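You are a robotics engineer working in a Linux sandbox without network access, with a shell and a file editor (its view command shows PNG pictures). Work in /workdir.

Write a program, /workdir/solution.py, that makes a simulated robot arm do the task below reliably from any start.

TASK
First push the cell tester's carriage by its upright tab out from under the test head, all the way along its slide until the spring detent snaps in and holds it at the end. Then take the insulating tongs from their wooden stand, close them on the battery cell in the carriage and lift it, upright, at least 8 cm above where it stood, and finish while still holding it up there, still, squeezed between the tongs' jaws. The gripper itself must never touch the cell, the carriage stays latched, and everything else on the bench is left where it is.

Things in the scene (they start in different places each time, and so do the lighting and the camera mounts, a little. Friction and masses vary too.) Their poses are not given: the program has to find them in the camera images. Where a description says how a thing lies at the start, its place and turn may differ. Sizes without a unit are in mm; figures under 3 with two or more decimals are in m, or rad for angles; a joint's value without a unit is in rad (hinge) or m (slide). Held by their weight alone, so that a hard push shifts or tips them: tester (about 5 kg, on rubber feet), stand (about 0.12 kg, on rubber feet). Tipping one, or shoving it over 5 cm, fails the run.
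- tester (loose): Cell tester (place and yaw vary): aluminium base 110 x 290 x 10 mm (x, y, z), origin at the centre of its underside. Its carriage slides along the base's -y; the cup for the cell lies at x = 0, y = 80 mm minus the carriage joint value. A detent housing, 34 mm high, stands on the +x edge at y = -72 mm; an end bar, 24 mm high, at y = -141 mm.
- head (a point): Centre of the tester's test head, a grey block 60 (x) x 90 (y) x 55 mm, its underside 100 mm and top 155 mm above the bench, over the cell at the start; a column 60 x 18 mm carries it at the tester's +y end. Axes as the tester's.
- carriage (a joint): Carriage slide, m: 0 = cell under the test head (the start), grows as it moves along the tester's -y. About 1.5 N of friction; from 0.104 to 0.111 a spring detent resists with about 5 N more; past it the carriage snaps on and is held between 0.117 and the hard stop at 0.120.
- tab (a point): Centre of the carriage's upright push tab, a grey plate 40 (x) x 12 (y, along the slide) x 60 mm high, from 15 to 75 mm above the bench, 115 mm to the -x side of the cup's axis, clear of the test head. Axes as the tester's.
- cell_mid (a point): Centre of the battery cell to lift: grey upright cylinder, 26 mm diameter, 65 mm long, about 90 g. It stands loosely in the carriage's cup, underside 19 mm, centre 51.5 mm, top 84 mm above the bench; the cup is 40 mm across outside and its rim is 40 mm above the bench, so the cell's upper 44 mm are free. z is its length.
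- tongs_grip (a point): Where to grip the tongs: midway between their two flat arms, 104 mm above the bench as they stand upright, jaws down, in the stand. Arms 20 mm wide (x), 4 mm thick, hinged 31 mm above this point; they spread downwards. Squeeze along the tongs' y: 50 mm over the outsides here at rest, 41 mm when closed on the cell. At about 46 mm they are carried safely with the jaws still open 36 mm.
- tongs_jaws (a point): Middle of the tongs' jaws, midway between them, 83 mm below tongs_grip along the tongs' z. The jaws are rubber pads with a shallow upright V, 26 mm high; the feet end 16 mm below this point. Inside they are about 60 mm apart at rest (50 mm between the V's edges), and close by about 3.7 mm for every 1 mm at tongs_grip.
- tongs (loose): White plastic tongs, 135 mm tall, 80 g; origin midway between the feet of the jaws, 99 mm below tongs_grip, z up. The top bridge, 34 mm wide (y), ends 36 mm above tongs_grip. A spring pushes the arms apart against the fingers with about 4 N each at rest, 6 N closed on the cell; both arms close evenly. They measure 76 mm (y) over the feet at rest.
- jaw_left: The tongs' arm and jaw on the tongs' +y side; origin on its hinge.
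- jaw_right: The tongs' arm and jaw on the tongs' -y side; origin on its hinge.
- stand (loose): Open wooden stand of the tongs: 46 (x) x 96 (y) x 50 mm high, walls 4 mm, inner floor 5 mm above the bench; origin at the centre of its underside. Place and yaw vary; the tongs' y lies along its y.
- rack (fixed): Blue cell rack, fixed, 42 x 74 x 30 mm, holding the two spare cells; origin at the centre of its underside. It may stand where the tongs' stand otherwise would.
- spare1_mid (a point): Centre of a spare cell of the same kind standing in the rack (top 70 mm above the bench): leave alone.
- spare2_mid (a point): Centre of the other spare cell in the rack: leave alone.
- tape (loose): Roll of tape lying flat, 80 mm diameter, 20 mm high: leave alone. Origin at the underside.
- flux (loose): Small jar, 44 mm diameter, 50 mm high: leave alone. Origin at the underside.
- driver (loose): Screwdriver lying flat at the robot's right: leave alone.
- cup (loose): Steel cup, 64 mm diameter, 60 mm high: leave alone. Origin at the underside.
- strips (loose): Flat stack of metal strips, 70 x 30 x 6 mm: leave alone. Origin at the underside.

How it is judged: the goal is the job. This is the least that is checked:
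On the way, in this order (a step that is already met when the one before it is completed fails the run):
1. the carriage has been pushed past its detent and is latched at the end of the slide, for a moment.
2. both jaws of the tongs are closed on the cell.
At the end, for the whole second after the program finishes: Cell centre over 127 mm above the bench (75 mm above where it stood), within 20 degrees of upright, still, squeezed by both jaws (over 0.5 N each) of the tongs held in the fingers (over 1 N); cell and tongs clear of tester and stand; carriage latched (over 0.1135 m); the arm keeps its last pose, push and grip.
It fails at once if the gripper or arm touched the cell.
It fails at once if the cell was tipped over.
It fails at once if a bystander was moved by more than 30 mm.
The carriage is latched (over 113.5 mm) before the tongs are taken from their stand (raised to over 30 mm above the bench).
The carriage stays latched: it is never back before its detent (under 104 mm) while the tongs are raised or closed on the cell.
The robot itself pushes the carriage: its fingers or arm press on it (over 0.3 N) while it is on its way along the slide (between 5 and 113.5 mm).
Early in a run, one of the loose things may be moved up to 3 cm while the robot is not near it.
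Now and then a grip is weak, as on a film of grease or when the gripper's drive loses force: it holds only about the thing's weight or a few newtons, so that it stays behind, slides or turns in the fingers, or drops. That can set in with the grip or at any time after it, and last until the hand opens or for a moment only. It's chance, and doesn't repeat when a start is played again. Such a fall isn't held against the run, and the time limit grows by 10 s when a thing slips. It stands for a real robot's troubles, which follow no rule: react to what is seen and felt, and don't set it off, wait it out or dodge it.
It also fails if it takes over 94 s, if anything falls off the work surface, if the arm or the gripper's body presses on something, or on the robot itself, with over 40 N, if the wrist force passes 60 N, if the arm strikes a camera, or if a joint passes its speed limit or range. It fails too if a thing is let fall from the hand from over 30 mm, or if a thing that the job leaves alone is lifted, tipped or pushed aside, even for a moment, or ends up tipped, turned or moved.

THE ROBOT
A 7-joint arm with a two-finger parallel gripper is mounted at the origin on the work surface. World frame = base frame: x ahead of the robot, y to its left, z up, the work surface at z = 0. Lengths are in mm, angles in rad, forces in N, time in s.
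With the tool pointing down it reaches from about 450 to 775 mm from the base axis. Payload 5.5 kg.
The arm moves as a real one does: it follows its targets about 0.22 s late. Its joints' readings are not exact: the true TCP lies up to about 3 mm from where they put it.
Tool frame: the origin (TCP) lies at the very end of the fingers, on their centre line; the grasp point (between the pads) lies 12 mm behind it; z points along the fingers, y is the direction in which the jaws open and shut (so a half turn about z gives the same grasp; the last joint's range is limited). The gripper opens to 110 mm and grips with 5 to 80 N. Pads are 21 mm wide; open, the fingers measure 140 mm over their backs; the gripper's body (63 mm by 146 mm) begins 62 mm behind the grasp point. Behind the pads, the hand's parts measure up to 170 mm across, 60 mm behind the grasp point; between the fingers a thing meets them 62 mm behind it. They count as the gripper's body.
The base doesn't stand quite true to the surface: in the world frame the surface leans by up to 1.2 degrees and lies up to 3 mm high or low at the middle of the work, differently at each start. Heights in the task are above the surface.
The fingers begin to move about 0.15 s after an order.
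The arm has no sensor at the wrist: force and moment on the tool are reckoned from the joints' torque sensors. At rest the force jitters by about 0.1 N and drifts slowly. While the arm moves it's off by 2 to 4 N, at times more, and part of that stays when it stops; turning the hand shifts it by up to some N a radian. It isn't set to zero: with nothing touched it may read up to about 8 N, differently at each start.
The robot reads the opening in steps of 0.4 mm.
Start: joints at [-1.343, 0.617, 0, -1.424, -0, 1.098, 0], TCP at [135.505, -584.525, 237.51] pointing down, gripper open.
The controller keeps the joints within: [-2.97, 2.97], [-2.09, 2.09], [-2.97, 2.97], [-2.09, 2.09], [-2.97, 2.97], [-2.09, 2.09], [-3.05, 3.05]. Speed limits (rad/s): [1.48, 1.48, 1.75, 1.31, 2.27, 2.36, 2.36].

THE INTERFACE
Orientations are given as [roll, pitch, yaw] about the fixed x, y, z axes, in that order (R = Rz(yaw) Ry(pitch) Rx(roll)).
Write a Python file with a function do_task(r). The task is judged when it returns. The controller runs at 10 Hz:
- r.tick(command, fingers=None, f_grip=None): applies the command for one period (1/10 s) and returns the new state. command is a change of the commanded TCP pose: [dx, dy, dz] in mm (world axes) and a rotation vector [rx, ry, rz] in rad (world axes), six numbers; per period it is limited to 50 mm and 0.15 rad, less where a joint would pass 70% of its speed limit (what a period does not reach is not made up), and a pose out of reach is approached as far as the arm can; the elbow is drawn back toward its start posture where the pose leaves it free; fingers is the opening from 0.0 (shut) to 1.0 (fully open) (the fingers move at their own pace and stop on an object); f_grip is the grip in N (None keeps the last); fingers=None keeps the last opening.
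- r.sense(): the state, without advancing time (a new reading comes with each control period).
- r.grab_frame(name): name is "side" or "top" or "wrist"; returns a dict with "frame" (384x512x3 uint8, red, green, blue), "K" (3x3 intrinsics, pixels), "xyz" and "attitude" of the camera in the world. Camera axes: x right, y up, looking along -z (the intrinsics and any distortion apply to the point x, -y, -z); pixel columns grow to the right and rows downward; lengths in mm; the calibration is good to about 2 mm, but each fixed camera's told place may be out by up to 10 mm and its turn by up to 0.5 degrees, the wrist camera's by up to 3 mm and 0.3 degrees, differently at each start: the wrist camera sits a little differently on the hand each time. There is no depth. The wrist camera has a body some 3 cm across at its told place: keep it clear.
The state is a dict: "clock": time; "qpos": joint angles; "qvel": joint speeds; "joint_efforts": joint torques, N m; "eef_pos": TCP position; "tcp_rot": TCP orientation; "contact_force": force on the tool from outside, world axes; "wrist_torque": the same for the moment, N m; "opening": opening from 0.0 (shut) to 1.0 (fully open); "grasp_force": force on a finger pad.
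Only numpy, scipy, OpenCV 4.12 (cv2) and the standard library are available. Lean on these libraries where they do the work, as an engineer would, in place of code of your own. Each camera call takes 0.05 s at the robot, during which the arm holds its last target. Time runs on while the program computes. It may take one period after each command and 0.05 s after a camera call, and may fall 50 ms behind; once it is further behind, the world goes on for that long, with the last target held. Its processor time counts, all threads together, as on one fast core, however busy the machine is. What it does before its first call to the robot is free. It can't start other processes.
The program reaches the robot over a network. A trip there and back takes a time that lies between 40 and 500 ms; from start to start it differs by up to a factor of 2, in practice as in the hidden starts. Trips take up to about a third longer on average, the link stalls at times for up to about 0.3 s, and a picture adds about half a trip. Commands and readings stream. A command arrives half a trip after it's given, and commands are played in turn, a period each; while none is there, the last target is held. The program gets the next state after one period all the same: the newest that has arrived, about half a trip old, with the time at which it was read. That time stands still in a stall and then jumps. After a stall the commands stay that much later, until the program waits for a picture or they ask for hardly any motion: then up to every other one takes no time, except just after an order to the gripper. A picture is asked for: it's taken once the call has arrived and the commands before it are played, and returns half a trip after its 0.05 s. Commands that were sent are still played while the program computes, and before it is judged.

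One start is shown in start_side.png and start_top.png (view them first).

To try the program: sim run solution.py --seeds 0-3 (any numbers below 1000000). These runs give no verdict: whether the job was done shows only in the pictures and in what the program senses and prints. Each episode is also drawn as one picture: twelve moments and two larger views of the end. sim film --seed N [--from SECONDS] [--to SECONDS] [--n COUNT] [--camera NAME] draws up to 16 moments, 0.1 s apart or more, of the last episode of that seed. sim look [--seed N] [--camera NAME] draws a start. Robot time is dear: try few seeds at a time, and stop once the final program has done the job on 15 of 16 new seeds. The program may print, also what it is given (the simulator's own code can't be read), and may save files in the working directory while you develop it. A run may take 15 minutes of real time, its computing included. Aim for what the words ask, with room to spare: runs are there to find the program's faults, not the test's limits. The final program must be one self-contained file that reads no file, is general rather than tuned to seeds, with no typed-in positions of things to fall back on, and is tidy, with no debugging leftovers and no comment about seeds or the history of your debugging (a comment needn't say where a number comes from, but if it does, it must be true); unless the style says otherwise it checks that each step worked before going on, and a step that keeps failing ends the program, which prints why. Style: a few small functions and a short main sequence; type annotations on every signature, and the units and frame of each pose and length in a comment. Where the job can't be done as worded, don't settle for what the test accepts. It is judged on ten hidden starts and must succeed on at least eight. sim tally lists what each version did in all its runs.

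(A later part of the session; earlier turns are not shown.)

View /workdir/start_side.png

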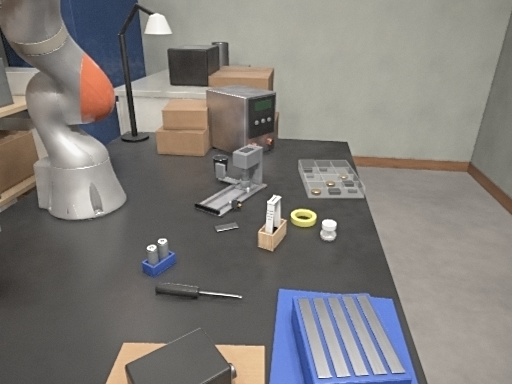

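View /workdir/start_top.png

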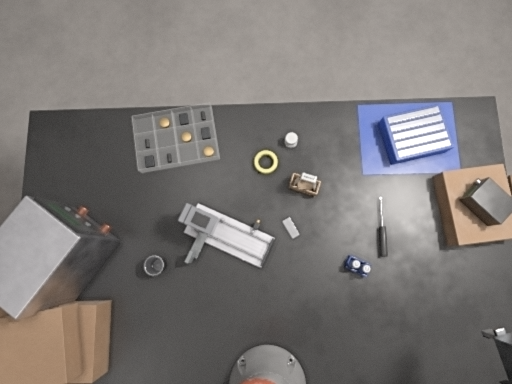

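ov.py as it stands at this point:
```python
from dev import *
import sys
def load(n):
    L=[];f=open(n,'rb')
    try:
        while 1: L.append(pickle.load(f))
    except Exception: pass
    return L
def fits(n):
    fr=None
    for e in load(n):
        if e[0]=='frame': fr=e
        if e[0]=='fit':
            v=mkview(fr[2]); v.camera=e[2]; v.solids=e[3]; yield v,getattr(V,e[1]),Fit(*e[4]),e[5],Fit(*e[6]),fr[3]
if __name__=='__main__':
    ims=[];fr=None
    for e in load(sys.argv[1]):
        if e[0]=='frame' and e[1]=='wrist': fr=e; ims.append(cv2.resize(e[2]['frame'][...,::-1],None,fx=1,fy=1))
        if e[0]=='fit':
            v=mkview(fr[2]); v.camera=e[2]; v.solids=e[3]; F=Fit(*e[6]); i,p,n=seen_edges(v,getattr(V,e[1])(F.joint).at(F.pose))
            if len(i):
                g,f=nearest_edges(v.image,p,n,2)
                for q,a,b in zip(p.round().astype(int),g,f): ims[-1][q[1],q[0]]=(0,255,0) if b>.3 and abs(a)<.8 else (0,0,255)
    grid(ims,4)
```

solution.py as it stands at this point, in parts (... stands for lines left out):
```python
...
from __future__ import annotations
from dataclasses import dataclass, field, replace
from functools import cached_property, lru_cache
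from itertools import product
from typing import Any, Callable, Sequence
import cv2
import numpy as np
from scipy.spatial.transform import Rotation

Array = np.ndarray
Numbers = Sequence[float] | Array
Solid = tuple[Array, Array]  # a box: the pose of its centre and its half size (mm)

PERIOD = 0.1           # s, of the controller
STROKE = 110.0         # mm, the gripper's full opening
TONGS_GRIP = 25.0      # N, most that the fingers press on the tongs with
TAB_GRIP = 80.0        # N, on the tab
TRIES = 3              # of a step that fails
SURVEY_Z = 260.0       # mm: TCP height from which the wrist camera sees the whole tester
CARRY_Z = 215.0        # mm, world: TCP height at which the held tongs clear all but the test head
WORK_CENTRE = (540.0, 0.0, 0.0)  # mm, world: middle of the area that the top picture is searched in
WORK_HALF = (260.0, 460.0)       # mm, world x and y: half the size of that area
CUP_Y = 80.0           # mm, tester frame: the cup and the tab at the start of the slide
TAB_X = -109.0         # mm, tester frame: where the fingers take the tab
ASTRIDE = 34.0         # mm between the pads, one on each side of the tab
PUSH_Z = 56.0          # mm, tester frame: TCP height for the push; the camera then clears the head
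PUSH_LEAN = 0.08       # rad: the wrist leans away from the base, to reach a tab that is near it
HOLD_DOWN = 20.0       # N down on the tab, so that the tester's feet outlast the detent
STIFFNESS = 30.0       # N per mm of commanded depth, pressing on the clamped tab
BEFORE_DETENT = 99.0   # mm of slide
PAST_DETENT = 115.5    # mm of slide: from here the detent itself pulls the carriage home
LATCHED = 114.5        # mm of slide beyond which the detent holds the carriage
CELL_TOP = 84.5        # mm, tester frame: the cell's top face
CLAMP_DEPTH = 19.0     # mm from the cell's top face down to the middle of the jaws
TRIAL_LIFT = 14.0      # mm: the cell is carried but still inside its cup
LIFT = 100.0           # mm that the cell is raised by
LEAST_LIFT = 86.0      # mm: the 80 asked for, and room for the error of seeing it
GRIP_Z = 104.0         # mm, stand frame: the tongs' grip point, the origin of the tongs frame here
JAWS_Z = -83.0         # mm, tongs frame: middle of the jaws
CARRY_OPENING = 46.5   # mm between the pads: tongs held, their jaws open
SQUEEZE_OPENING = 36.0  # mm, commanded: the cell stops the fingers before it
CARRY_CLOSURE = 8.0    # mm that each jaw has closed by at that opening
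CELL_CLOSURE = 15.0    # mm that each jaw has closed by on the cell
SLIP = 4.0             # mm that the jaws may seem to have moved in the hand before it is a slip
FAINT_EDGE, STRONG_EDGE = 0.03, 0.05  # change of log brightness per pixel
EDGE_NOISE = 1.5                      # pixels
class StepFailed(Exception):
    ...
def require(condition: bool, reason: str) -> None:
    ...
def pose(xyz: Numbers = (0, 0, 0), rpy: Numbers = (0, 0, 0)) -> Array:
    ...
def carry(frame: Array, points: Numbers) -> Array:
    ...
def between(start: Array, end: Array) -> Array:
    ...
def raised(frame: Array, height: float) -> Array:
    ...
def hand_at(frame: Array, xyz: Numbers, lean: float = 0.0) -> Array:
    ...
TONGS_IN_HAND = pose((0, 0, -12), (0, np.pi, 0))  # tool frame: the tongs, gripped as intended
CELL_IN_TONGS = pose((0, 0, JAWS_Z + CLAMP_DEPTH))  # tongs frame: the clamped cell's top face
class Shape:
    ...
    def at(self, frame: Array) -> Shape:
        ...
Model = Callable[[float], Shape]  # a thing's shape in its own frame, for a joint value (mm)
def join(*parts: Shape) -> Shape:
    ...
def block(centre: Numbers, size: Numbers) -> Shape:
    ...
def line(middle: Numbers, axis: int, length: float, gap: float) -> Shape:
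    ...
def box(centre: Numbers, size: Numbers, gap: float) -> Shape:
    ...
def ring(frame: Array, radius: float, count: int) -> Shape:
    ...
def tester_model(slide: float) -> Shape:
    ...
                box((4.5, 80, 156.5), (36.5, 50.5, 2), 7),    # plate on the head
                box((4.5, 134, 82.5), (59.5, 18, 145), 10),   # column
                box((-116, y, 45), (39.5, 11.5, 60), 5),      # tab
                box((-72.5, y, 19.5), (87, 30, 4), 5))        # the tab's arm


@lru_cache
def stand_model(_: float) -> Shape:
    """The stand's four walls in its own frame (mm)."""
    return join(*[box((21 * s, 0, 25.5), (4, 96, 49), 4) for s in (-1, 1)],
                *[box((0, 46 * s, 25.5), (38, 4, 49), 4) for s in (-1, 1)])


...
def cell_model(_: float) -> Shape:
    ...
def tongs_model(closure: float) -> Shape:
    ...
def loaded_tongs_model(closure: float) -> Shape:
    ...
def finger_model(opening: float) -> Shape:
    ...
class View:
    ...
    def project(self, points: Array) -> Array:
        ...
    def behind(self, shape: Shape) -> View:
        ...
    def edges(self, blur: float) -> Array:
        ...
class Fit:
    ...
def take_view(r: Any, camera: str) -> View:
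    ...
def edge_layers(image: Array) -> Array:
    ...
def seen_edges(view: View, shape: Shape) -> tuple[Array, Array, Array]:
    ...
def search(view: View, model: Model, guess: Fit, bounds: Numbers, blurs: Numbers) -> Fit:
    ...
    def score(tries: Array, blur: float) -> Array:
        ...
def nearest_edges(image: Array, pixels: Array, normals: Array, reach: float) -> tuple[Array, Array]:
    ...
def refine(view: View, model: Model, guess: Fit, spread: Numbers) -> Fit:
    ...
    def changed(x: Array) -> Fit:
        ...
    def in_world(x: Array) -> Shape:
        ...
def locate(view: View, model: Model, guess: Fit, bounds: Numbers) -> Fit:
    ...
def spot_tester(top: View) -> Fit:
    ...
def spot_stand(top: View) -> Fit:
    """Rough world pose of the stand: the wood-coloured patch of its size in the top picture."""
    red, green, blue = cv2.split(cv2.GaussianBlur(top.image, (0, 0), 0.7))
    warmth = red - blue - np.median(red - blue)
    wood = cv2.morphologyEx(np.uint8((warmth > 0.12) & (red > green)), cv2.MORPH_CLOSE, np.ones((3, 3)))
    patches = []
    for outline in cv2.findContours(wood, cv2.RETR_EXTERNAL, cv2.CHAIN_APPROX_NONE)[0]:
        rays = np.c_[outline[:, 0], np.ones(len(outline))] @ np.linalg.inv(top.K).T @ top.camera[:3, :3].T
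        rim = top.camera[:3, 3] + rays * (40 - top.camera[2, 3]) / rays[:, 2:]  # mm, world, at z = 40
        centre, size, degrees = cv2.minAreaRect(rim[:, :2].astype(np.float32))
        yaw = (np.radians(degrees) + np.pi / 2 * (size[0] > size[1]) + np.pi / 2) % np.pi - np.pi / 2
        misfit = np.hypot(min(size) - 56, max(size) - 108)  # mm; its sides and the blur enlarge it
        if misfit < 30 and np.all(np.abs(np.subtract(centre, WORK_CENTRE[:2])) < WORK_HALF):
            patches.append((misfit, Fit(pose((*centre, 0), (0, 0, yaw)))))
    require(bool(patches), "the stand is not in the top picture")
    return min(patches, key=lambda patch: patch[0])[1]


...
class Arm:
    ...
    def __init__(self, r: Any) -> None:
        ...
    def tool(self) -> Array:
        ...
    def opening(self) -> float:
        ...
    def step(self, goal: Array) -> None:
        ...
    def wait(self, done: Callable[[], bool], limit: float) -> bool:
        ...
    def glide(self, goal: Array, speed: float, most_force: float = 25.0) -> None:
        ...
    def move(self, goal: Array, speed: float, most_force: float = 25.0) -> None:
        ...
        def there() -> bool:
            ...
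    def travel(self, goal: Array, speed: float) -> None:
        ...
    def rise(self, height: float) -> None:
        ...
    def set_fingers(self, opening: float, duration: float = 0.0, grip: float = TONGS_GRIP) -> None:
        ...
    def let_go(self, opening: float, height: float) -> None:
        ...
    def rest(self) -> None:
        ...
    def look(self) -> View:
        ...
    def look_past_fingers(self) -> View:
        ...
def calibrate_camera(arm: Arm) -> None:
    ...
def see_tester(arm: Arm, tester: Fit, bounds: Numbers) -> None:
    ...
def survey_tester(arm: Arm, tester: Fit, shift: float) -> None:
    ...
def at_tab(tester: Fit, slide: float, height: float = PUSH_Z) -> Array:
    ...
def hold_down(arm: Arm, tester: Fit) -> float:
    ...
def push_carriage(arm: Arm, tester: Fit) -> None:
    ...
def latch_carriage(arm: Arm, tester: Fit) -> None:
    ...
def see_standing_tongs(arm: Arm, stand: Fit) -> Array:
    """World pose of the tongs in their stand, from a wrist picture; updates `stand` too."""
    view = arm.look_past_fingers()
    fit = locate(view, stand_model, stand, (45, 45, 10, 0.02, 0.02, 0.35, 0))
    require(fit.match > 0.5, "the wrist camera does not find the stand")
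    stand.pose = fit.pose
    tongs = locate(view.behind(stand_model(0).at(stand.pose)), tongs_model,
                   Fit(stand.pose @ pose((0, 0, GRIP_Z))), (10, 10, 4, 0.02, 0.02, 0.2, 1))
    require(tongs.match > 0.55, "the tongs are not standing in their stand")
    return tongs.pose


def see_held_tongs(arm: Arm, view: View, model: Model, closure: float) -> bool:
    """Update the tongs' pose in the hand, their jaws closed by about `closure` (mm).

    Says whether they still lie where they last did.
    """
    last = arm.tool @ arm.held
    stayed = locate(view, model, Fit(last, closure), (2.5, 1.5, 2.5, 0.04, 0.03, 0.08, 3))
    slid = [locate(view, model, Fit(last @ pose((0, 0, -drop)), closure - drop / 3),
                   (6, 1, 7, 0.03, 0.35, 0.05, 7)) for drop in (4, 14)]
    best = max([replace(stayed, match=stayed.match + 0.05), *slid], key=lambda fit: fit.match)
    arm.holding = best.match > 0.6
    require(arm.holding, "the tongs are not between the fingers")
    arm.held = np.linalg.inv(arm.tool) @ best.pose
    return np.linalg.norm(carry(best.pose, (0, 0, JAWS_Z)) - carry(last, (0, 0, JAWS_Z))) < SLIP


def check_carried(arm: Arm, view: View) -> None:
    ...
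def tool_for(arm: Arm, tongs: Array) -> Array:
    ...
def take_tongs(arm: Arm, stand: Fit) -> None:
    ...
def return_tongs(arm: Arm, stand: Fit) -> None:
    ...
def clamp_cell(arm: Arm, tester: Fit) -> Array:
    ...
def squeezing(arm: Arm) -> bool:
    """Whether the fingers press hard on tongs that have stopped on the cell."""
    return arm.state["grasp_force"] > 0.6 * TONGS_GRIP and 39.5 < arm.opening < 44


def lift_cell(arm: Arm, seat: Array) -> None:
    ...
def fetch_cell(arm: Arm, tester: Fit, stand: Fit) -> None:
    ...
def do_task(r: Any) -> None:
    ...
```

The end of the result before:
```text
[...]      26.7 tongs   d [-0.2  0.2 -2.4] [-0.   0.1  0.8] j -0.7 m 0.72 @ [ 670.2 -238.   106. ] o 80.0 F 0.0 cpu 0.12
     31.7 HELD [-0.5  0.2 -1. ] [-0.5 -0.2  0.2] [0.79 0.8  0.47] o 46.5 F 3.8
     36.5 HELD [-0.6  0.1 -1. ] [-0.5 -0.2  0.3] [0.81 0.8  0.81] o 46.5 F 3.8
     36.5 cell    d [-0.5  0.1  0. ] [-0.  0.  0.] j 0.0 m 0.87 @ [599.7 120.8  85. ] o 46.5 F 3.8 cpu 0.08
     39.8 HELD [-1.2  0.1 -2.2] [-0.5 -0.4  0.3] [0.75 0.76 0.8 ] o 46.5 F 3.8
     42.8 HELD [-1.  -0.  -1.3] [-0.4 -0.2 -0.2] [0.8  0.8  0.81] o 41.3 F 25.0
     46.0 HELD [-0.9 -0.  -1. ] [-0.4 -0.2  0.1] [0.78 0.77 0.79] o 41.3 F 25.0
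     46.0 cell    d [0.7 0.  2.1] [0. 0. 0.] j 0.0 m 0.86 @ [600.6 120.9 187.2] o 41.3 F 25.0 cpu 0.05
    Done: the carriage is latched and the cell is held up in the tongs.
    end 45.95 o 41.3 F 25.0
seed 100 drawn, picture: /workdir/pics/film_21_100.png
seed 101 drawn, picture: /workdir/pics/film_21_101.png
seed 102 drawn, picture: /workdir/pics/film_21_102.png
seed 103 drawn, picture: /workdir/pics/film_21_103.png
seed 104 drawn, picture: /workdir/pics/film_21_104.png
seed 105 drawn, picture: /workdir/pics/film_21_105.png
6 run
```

```bash
cd /workdir; cat > exB.txt <<'E'

def do_task(r):
    global _r
    _r=_R(r); _r.f=open('data/exp.pkl','wb'); r=_r
    arm=Arm(r); top=take_view(r,'top'); stand=spot_stand(top); calibrate_camera(arm)
    arm.set_fingers(80.); arm.travel(hand_at(stand.pose, (-20, 0, CARRY_Z)), 250)
    arm.move(hand_at(see_standing_tongs(arm, stand), (-20, 0, 60)), 150); tongs=see_standing_tongs(arm, stand)
    for dz in (35,20,14,8,0):
        arm.move(tool_for(arm,raised(tongs,dz)),60); L=[]
        for o in (47,45,43,41,39,36,33):
            arm.set_fingers(o,.2); arm.wait(lambda:False,.5); L.append('%.1f/%.1f'%(arm.opening,arm.state['grasp_force']))
        print(dz,L); arm.set_fingers(60,.5); arm.wait(lambda:False,.4)
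E
cat solution.py hook.txt exB.txt > exB.py; sim run exB.py --seeds 102
cat > t7.py <<'E'
from ov import *
import glob
for n in sorted(glob.glob('data/run_1799216[2-9]*')):
    L=load(n); top=mkview(L[0][2]); st=[e for e in L if e[0]=='fit' and e[1]=='stand_model']
    if not st: continue
    T=st[0][6][0]; a=spot_stand(top); b=search(top,stand_model,a,(12,12,0,0,0,.35,0),(1.,.7))
    print([np.round(np.r_[between(x.pose,T)[:2],np.degrees(between(x.pose,T)[5])],1) for x in (a,b)])
E
python3 t7.py
```

```text
seed 102: ran (42.52 s, 0.65 s of it while the program computed)
  peaks (forces smoothed over 0.04 s; joint_speed as a share of its limit): {'wrist_N': 1.62, 'joint_speed': 0.28}
  printed:
      0.4 finger  d [-1.4  1.   1.7] [0. 0. 0.] j 109.8 m 0.90 @ [ 136.8 -585.7  235.8] o 109.8 F 0.0 cpu 0.16
      4.6 stand   d [ -2.4 -10.9  -2.1] [1.1 0.4 4.3] j 0.0 m 0.78 @ [ 489.5 -139.8   -2.1] o 80.0 F 0.0 cpu 0.19
      4.6 tongs   d [ 3.7 -1.4  0.8] [-0.5  0.   1.1] j 0.0 m 0.80 @ [ 491.9 -144.8  102.6] o 80.0 F 0.0 cpu 0.12
      6.3 stand   d [ 0.6  0.1 -0.2] [ 0.4 -0.5  0. ] j 0.0 m 0.84 @ [ 490.1 -139.9   -2.3] o 80.0 F 0.0 cpu 0.13
      6.3 tongs   d [ 3.7 -1.2 -1.4] [-0.8  0.6  0.9] j -0.6 m 0.76 @ [ 491.5 -145.   100.2] o 80.0 F 0.0 cpu 0.12
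    35 ['46.9/0.0', '45.0/0.0', '43.2/6.7', '42.4/24.8', '42.4/24.8', '42.4/24.8', '42.4/24.8']
    20 ['47.3/5.4', '45.0/9.8', '43.2/8.6', '41.3/20.9', '41.3/25.0', '41.3/25.0', '41.3/25.0']
    14 ['47.3/6.6', '45.0/6.8', '43.2/6.5', '41.3/18.6', '41.3/25.0', '41.3/25.0', '41.3/25.0']
    8 ['47.3/5.4', '45.0/5.0', '43.2/5.4', '41.3/14.1', '39.5/20.1', '39.1/24.9', '39.1/24.9']
    0 ['47.3/3.9', '45.0/4.1', '43.2/4.4', '41.3/9.3', '39.1/11.3', '38.0/24.9', '38.0/24.9']
seed 102 drawn, picture: /workdir/pics/film_22_102.png
1 run
[array([3.2, 7.3, 2.2]), array([-3. ,  8.5, -0.5])]
[array([-3.6,  0.4,  9.3]), array([-10.7,   1.5,   2.2])]
[array([ 5.7, -2.5, -0.4]), array([1.3, 0.7, 0.6])]
[array([ 6.4, -1.7, -1.8]), array([ 7.4, -2.8, -0.4])]
[array([13.5, 15.1, 15.3]), array([ 2.4, 12.8,  1.1])]
[array([ -2.3, -18.5,  -3.4]), array([ -5.2, -14.7,  -3.9])]
[array([-7.5, -7.8,  4.2]), array([-11.7,  -1.4,  -1. ])]
[array([-1.2, -0.5, -2.9]), array([-2.6,  2.7,  0.8])]
[array([ 7. , -3.4, -0.6]), array([ 5.4, -3.3, -1.8])]
[array([ -4.2, -12.7,   7.3]), array([-12.6, -10.5,  -1.8])]
```

```bash
cd /workdir; python3 - <<'E'
s=open('solution.py').read()
def rep(a,b):
    global s
    assert s.count(a)==1,(a,s.count(a)); s=s.replace(a,b)
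rep("TONGS_GRIP = 25.0","TONGS_GRIP = 40.0")
rep("39.5 < arm.opening < 44","39.3 < arm.opening < 44")
rep("    return min(patches, key=lambda patch: patch[0])[1]\n","    likeliest = min(patches, key=lambda patch: patch[0])[1]\n    return search(top, stand_model, likeliest, (12, 12, 0, 0, 0, 0.35, 0), (1.0, 0.7))\n")
rep('''    arm.holding = best.match > 0.6
    require(arm.holding, "the tongs are not between the fingers")''','''    arm.holding = best.match > 0.6 or arm.state["grasp_force"] > 2
    require(best.match > 0.6, "the tongs are not seen between the fingers")''')
open('solution.py','w').write(s)
E
cat > fault.txt <<'E'

_tick=_R.tick; _S=dict(tab=0,grip=0,chk=0,take=0,held=0,top=0)
def tick(s,c,fi=None,g=None):
    o=fi*110
    if 'F' in FAULT and _S['tab']<2:
        if g>70: _S['tab']=1; g=5
        elif _S['tab']==1: _S['tab']=2
    if 'A' in FAULT and _S['grip']<2 and _S['take']:
        if o<54: _S['grip']=1; fi=54/110
        elif _S['grip']==1: _S['grip']=2
    if 'G' in FAULT and _S['grip']<2 and _S['take']:
        if o<54: _S['grip']=1; g=5
        elif _S['grip']==1: _S['grip']=2
    if 'E' in FAULT and _S['top']<8 and o<37 and _S['take'] and s.st['eef_pos'][2]>190: _S['top']+=1; g=5
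    return _tick(s,c,fi,g)
_R.tick=tick
_tt=take_tongs; _tf=tool_for; _cc=check_carried; _sh2=see_held_tongs
def take_tongs(arm,stand):
    global tool_for, check_carried
    _S['take']+=1
    if 'B' in FAULT and _S['take']==1:
        tool_for=lambda a,t:_tf(a,t@pose((2,0,10),(0,.15,0))); check_carried=lambda a,v:None
    try: _tt(arm,stand)
    finally: tool_for=_tf; check_carried=_cc
def see_held_tongs(arm,view,model,closure):
    ok=_sh2(arm,view,model,closure)
    if 'D' in FAULT and _S['take']==1 and model is loaded_tongs_model and arm.tool[2,3]>200: return False
    return ok
E
for p in FA:100 B:103 D:101 G:104 E:105; do f=${p%:*}; (cat solution.py hook.txt; echo "FAULT='$f'"; cat fault.txt) > f$f.py; echo == $f; sim run f$f.py --seeds ${p#*:} | grep -v -E "stand  |finger|tongs   d" | cut -c1-150; done
```

```text
== FA
seed 100: ran (79.37 s, 4.28 s of it while the program computed)
  peaks (forces smoothed over 0.04 s; joint_speed as a share of its limit): {'wrist_N': 20.75, 'joint_speed': 0.36}
  printed:
    data/run_17992168930_24943.pkl
      6.7 tester  d [-7.7 12.4 -2.9] [-0.6  0.9 -0.5] j -0.6 m 0.85 @ [532.1 188.2  -2.9] o 80.0 F 0.0 cpu 0.22
     10.0 tester  d [ 0.7 -1.   0. ] [-0.  0.  0.] j -0.6 m 0.71 @ [532.1 186.9  -2.9] o 33.9 F 0.0 cpu 0.16
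    The push failed: the load on the tab does not settle.
     23.9 tester  d [-0.5  1.4  0.6] [ 0.2  0.1 -0.1] j 99.9 m 0.81 @ [532.4 188.4  -2.3] o 80.0 F 0.0 cpu 0.22
     27.0 tester  d [ 1.6 -0.5  0. ] [ 0.   0.  -0.1] j 99.9 m 0.84 @ [533.5 187.2  -2.3] o 33.9 F 0.0 cpu 0.15
     39.5 tester  d [-1.7  0.4 -0.4] [-0.1 -0.   0.1] j 117.5 m 0.86 @ [532.2 188.4  -2.7] o 80.0 F 0.0 cpu 0.27
     62.3 HELD [-0.8 -0.  -0.3] [ 0.   0.2 -0.3] [0.77 0.76 0.53] o 46.5 F 3.8
     67.5 HELD [-0.7 -0.1 -0.1] [ 0.   0.5 -0.2] [0.76 0.75 0.72] o 46.5 F 3.8
     67.5 cell    d [ 0.6  1.6 -0. ] [-0.  0. -0.] j 0.0 m 0.85 @ [515.6 157.5  82.2] o 46.5 F 3.8 cpu 0.06
     71.1 HELD [-0.7 -0.1 -0.3] [-0.   0.4 -0.2] [0.83 0.84 0.84] o 46.5 F 3.8
     74.2 HELD [-1.5 -0.1 -1.2] [-0.   0.2 -0.1] [0.76 0.72 0.76] o 41.0 F 40.0
     77.6 HELD [-1.1 -0.1 -0.6] [-0.   0.3 -0.1] [0.79 0.8  0.78] o 41.0 F 40.0
     77.6 cell    d [-1.  -0.  -2.7] [-0.  0.  0.] j 0.0 m 0.75 @ [514.8 157.9 180. ] o 41.0 F 40.0 cpu 0.06
    Done: the carriage is latched and the cell is held up in the tongs.
    end 77.5583 o 41.0 F 40.0
seed 100 drawn, picture: /workdir/pics/film_23_100.png
1 run
== B
seed 103: ran (82.09 s, 4.43 s of it while the program computed)
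  peaks (forces smoothed over 0.04 s; joint_speed as a share of its limit): {'wrist_N': 24.93, 'joint_speed': 0.33}
  printed:
    data/run_17992169966_26618.pkl
      7.1 tester  d [ -3.  -14.9  -4.4] [ 0.2 -0.1 -0.7] j -0.0 m 0.87 @ [567.7 220.6  -4.4] o 80.0 F 0.0 cpu 0.24
     10.4 tester  d [ 1.  -1.1 -0. ] [-0.   0.  -0.1] j -0.0 m 0.90 @ [568.7 219.5  -4.4] o 33.9 F 0.0 cpu 0.14
     23.8 tester  d [-0.6  1.6 -0.3] [-0.1 -0.   0.1] j 116.8 m 0.83 @ [568.  221.   -4.7] o 80.0 F 0.0 cpu 0.16
     41.9 HELD [ -0.8  -0.  -10.1] [-0.  -8.7 -0. ] [0.56 0.79 0.78] o 46.5 F 4.6
     49.7 HELD [-0.6  0.  -9.8] [-0.1 -8.7  0.3] [0.79 0.8  0.72] o 46.5 F 4.6
     63.9 HELD [-0.5  0.  -0.3] [-0.1  0.1  0.2] [0.81 0.8  0.81] o 46.5 F 3.8
     70.8 HELD [-0.5 -0.   0. ] [-0.1  0.   0.2] [0.75 0.77 0.75] o 46.5 F 3.8
     70.8 cell    d [0.2 1.  0. ] [0. 0. 0.] j 0.0 m 0.83 @ [570.2 185.   79.7] o 46.5 F 3.8 cpu 0.05
     74.0 HELD [-0.4 -0.   0.1] [-0.1  0.  -0.2] [0.8  0.79 0.79] o 46.5 F 3.8
     77.3 HELD [-0.8 -0.  -0.4] [-0.1 -0.1 -0.4] [0.79 0.79 0.74] o 41.0 F 40.0
     80.4 HELD [-0.8 -0.1 -0.2] [ 0.  -0.  -0.2] [0.81 0.79 0.81] o 41.0 F 40.0
     80.4 cell    d [-0.5 -0.1 -1.4] [-0.  0. -0.] j 0.0 m 0.80 @ [569.7 185.  178.4] o 41.0 F 40.0 cpu 0.04
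    Done: the carriage is latched and the cell is held up in the tongs.
    end 80.3583 o 41.0 F 40.0
seed 103 drawn, picture: /workdir/pics/film_24_103.png
1 run
== D
seed 101: ran (91.62 s, 7.27 s of it while the program computed)
  peaks (forces smoothed over 0.04 s; joint_speed as a share of its limit): {'wrist_N': 26.43, 'joint_speed': 0.36}
  printed:
    data/run_17992170861_27861.pkl
      7.0 tester  d [-0.3  3.6 -4.6] [-0.5 -0.7 -0.9] j 0.2 m 0.90 @ [609.8 232.3  -4.6] o 80.0 F 0.0 cpu 0.26
     10.5 tester  d [ 1.5 -0.9  0. ] [-0.   0.   0.1] j 0.2 m 0.68 @ [611.5 231.7  -4.6] o 33.9 F 0.0 cpu 0.19
     24.3 tester  d [-1.4  1.3  0.5] [ 0.2  0.  -0.2] j 117.0 m 0.93 @ [609.9 232.7  -4.1] o 80.0 F 0.0 cpu 0.19
     34.6 HELD [-0.6  0.  -0.3] [-0.1 -0.2 -0. ] [0.88 0.88 0.53] o 46.5 F 3.8
     39.5 HELD [-0.7 -0.1 -0.3] [-0.1 -0.2 -0. ] [0.86 0.86 0.85] o 46.5 F 3.8
     39.5 cell    d [-0.6  0.9  0. ] [-0.  0. -0.] j 0.0 m 0.86 @ [615.4 197.5  80.6] o 46.5 F 3.8 cpu 0.07
     43.0 HELD [-0.7  0.  -0.4] [-0.1 -0.2 -0.1] [0.84 0.85 0.83] o 46.5 F 3.8
     46.1 HELD [-0.9 -0.  -0.7] [-0.1 -0.3  0.1] [0.83 0.83 0.82] o 41.0 F 40.0
     49.2 HELD [-0.8 -0.  -0.4] [-0.1 -0.3  0.1] [0.85 0.86 0.84] o 41.0 F 40.0
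     49.2 cell    d [ 0.4 -0.1  0.7] [0. 0. 0.] j 0.0 m 0.88 @ [615.9 197.5 181.5] o 41.0 F 40.0 cpu 0.04
     50.4 HELD [-0.8  0.  -0.4] [-0.1 -0.3  0.1] [0.84 0.86 0.84] o 41.0 F 40.0
     50.4 cell    d [ 0.2 -0.1  0.3] [-0.  0. -0.] j 0.0 m 0.88 @ [615.6 197.4 180.8] o 41.0 F 40.0 cpu 0.07
     51.7 HELD [-0.8 -0.  -0.5] [-0.1 -0.3  0.1] [0.86 0.84 0.84] o 41.0 F 40.0
     51.7 cell    d [ 0.5 -0.1  0.9] [-0.  0.  0.] j 0.0 m 0.86 @ [615.8 197.4 181.4] o 41.0 F 40.0 cpu 0.06
    Lifting the cell failed: the tongs keep slipping.
     61.8 HELD [-0.7  0.  -0.4] [-0.1 -0.2  0. ] [0.88 0.88 0.86] o 46.5 F 3.8
     75.3 HELD [-1.3  0.  -0.4] [ 0.   1.1 -0.1] [0.83 0.83 0.83] o 46.5 F 3.8
     80.2 HELD [-1.3 -0.1 -0.2] [ 0.   1.1 -0.1] [0.84 0.85 0.85] o 46.5 F 3.8
     80.2 cell    d [-0.7  1.  -0. ] [-0.  0. -0.] j 0.0 m 0.84 @ [615.3 197.6  80.6] o 46.5 F 3.8 cpu 0.06
     83.7 HELD [-1.3 -0.  -0.4] [ 0.   1.1 -0.2] [0.83 0.83 0.82] o 46.5 F 3.8
     86.7 HELD [-1.5 -0.  -0.6] [-0.  1. -0.] [0.82 0.82 0.8 ] o 41.0 F 40.0
     89.7 HELD [-1.4 -0.  -0.4] [ 0.   1.  -0.1] [0.87 0.86 0.84] o 41.0 F 40.0
     89.7 cell    d [ 0.6 -0.2  1.3] [0. 0. 0.] j 0.0 m 0.85 @ [615.8 197.6 182. ] o 41.0 F 40.0 cpu 0.07
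    Done: the carriage is latched and the cell is held up in the tongs.
    end 89.7333 o 41.0 F 40.0
seed 101 drawn, picture: /workdir/pics/film_25_101.png
1 run
== G
seed 104: ran (80.83 s, 5.33 s of it while the program computed)
  peaks (forces smoothed over 0.04 s; joint_speed as a share of its limit): {'wrist_N': 19.44, 'joint_speed': 0.35}
  printed:
    data/run_17992171910_29363.pkl
      7.1 tester  d [7.8 0.  0.8] [0.3 1.  0.1] j 0.0 m 0.85 @ [564.8 236.7   0.8] o 80.0 F 0.0 cpu 0.32
     10.3 tester  d [ 0.9 -0.2  0. ] [0.  0.  0.1] j 0.0 m 0.75 @ [565.6 236.3   0.7] o 33.9 F 0.0 cpu 0.15
     23.2 tester  d [-1.   0.8  0.7] [ 0.3  0.1 -0.1] j 117.8 m 0.88 @ [564.8 237.3   1.4] o 80.0 F 0.0 cpu 0.22
     33.4 HELD [0.  0.  0.2] [-0.2 -0.2  0.1] [0.85 0.85 0.58] o 46.5 F 3.8
     38.1 HELD [-0.3 -0.  -0.4] [-0.2 -0.2  0.4] [0.8  0.8  0.78] o 46.5 F 3.8
     38.1 cell    d [-0.2  1.5  0. ] [-0.  0. -0.] j 0.0 m 0.82 @ [557.9 200.8  85.6] o 46.5 F 3.8 cpu 0.04
     41.6 HELD [-0.7  0.1 -1. ] [-0.3 -0.4  0.1] [0.76 0.76 0.77] o 46.5 F 3.8
    Lifting the cell failed: the tongs do not close firmly on the cell.
     50.8 HELD [-0.1  0.1 -0. ] [-0.2 -0.2  0.2] [0.86 0.87 0.85] o 46.5 F 3.8
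     64.9 HELD [-0.3 -0.  -0.4] [-0.1 -0.3 -0. ] [0.87 0.87 0.51] o 46.5 F 3.8
     69.6 HELD [-0.4 -0.  -0.7] [-0.1 -0.2  0.1] [0.72 0.77 0.74] o 46.5 F 3.8
     69.6 cell    d [-0.2  1.5  0. ] [-0.  0. -0.] j 0.0 m 0.83 @ [557.9 200.8  85.6] o 46.5 F 3.8 cpu 0.06
     73.0 HELD [-0.5 -0.  -0.8] [-0.1 -0.3 -0.1] [0.8  0.79 0.75] o 46.5 F 3.8
     76.0 HELD [-0.9  0.  -1.5] [-0.2 -0.5  0.1] [0.8  0.8  0.83] o 41.0 F 40.0
     79.1 HELD [-0.6 -0.  -0.9] [-0.2 -0.4 -0.1] [0.81 0.81 0.79] o 41.0 F 40.0
     79.1 cell    d [-0.5 -0.2 -1.7] [ 0.  0. -0.] j 0.0 m 0.81 @ [557.5 200.7 184.4] o 41.0 F 40.0 cpu 0.04
    Done: the carriage is latched and the cell is held up in the tongs.
    end 79.1083 o 41.0 F 40.0
seed 104 drawn, picture: /workdir/pics/film_26_104.png
1 run
== E
seed 105: ran (79.26 s, 5.83 s of it while the program computed)
  peaks (forces smoothed over 0.04 s; joint_speed as a share of its limit): {'wrist_N': 25.68, 'joint_speed': 0.37}
  printed:
    data/run_17992172872_30643.pkl
      6.4 tester  d [-17.1  -8.5   1.3] [0.3 0.8 0.5] j 0.5 m 0.87 @ [593.4 157.6   1.3] o 80.0 F 0.0 cpu 0.25
      9.2 tester  d [ 0.4 -0.9  0. ] [ 0.  0. -0.] j 0.5 m 0.87 @ [593.9 156.8   1.3] o 33.9 F 0.0 cpu 0.15
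     21.9 tester  d [-0.5  1.1 -0.8] [-0.1 -0.   0.2] j 116.2 m 0.89 @ [593.2 157.7   0.5] o 80.0 F 0.0 cpu 0.16
     31.6 HELD [-0.5  0.2 -0.7] [-0.5 -0.3  0.1] [0.76 0.78 0.46] o 46.5 F 3.8
     36.3 HELD [-0.7  0.1 -0.7] [-0.5 -0.3  0.1] [0.82 0.83 0.82] o 46.5 F 3.8
     36.3 cell    d [-0.6  0.1 -0. ] [-0.  0.  0.] j 0.0 m 0.82 @ [599.5 121.9  84.9] o 46.5 F 3.8 cpu 0.04
     39.5 HELD [-0.7  0.1 -0.7] [-0.5 -0.3  0. ] [0.8  0.79 0.78] o 46.5 F 3.8
     42.3 HELD [-1.  -0.1 -0.9] [-0.3 -0.2 -0.1] [0.81 0.81 0.81] o 41.0 F 40.0
     45.4 HELD [-3.8 -0.3 -2.8] [-0.2  2.3  0.3] [0.63 0.66 0.62] o 37.2 F 39.9
     45.4 cell    d [ -0.    2.1 -13.7] [ 0.  0. -0.] j 0.0 m 0.49 @ [592.7 122.9 169.5] o 37.2 F 39.9 cpu 0.06
    Lifting the cell failed: the cell is not held in the tongs.
     51.2 HELD [-0.6  0.2 -0.7] [-0.4 -0.2 -0. ] [0.72 0.73 0.75] o 46.5 F 3.8
     63.9 HELD [-0.5  0.2 -1.2] [-0.5 -0.4  0.2] [0.77 0.76 0.53] o 46.5 F 3.8
     68.7 HELD [-0.6  0.1 -1.1] [-0.5 -0.4  0.1] [0.78 0.77 0.82] o 46.5 F 3.8
     68.7 cell    d [-0.6 -1.7  0. ] [-0.  0.  0.] j 0.0 m 0.82 @ [599.8 120.1  84.9] o 46.5 F 3.8 cpu 0.06
     71.8 HELD [-0.6  0.1 -1.1] [-0.5 -0.5 -0. ] [0.73 0.73 0.76] o 46.5 F 3.8
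     74.5 HELD [-1.2 -0.1 -1.7] [-0.4 -0.4 -0.2] [0.79 0.79 0.78] o 41.0 F 40.0
     77.5 HELD [-1.1 -0.1 -1.5] [-0.4 -0.4 -0.1] [0.8  0.8  0.78] o 41.0 F 40.0
     77.5 cell    d [0.7 0.  2. ] [-0.  0. -0.] j 0.0 m 0.80 @ [600.6 120.2 187.1] o 41.0 F 40.0 cpu 0.04
    Done: the carriage is latched and the cell is held up in the tongs.
    end 77.5167 o 41.0 F 40.0
seed 105 drawn, picture: /workdir/pics/film_27_105.png
1 run
```

```bash
cd /workdir; cat > t8.py <<'E'
from ov import *
import glob
from multiprocessing import Pool
cv2.setNumThreads(1)
def job(n):
    rng=np.random.default_rng(1);out=[]
    for v,m,g,b,f,s in fits(n):
        if m is tester_model and b[0]==45: tag,sh,B='survey',50,(55,55,10,.025,.025,.2,14)
        elif m is tester_model and b[0]==35: tag,sh,B='close',30,b
        elif m is stand_model: tag,sh,B='stand',50,(55,55,10,.02,.02,.25,0)
        else: continue
        for k in range(6):
            a=rng.uniform(0,6.3); G=Fit(f.pose@pose((sh*np.cos(a),sh*np.sin(a),0),(0,0,rng.uniform(-.1,.1))),g.joint)
            if tag!='close': G.pose=pose((*G.pose[:2,3],0),(0,0,np.arctan2(G.pose[1,0],G.pose[0,0])))
            t=time.time();r=locate(v,m,G,B); out.append((tag,np.linalg.norm(between(r.pose,f.pose)[:2]),r.match,time.time()-t))
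    return out
R=sum(Pool(4).map(job,sorted(glob.glob('data/run_1799216[2-7]*'))),[])
for tag in ('survey','close','stand'):
    A=np.array([x[1:] for x in R if x[0]==tag]); ok=A[:,0]<3
    print(tag,len(A),ok.mean(),'min good',A[ok,1].min(),'t',A[:,2].mean(),'bad',A[~ok][np.argsort(-A[~ok,1])][:8,:2].round(2).tolist())
E
OMP_NUM_THREADS=1 python3 t8.py
```

```text
survey 60 1.0 min good 0.8262195121951219 t 0.1742969870567322 bad []
close 60 0.95 min good 0.6236559139784946 t 0.10682291984558105 bad [[11.74, 0.6], [11.16, 0.53], [11.23, 0.51]]
stand 120 1.0 min good 0.6414342629482072 t 0.11827046672503154 bad []
```

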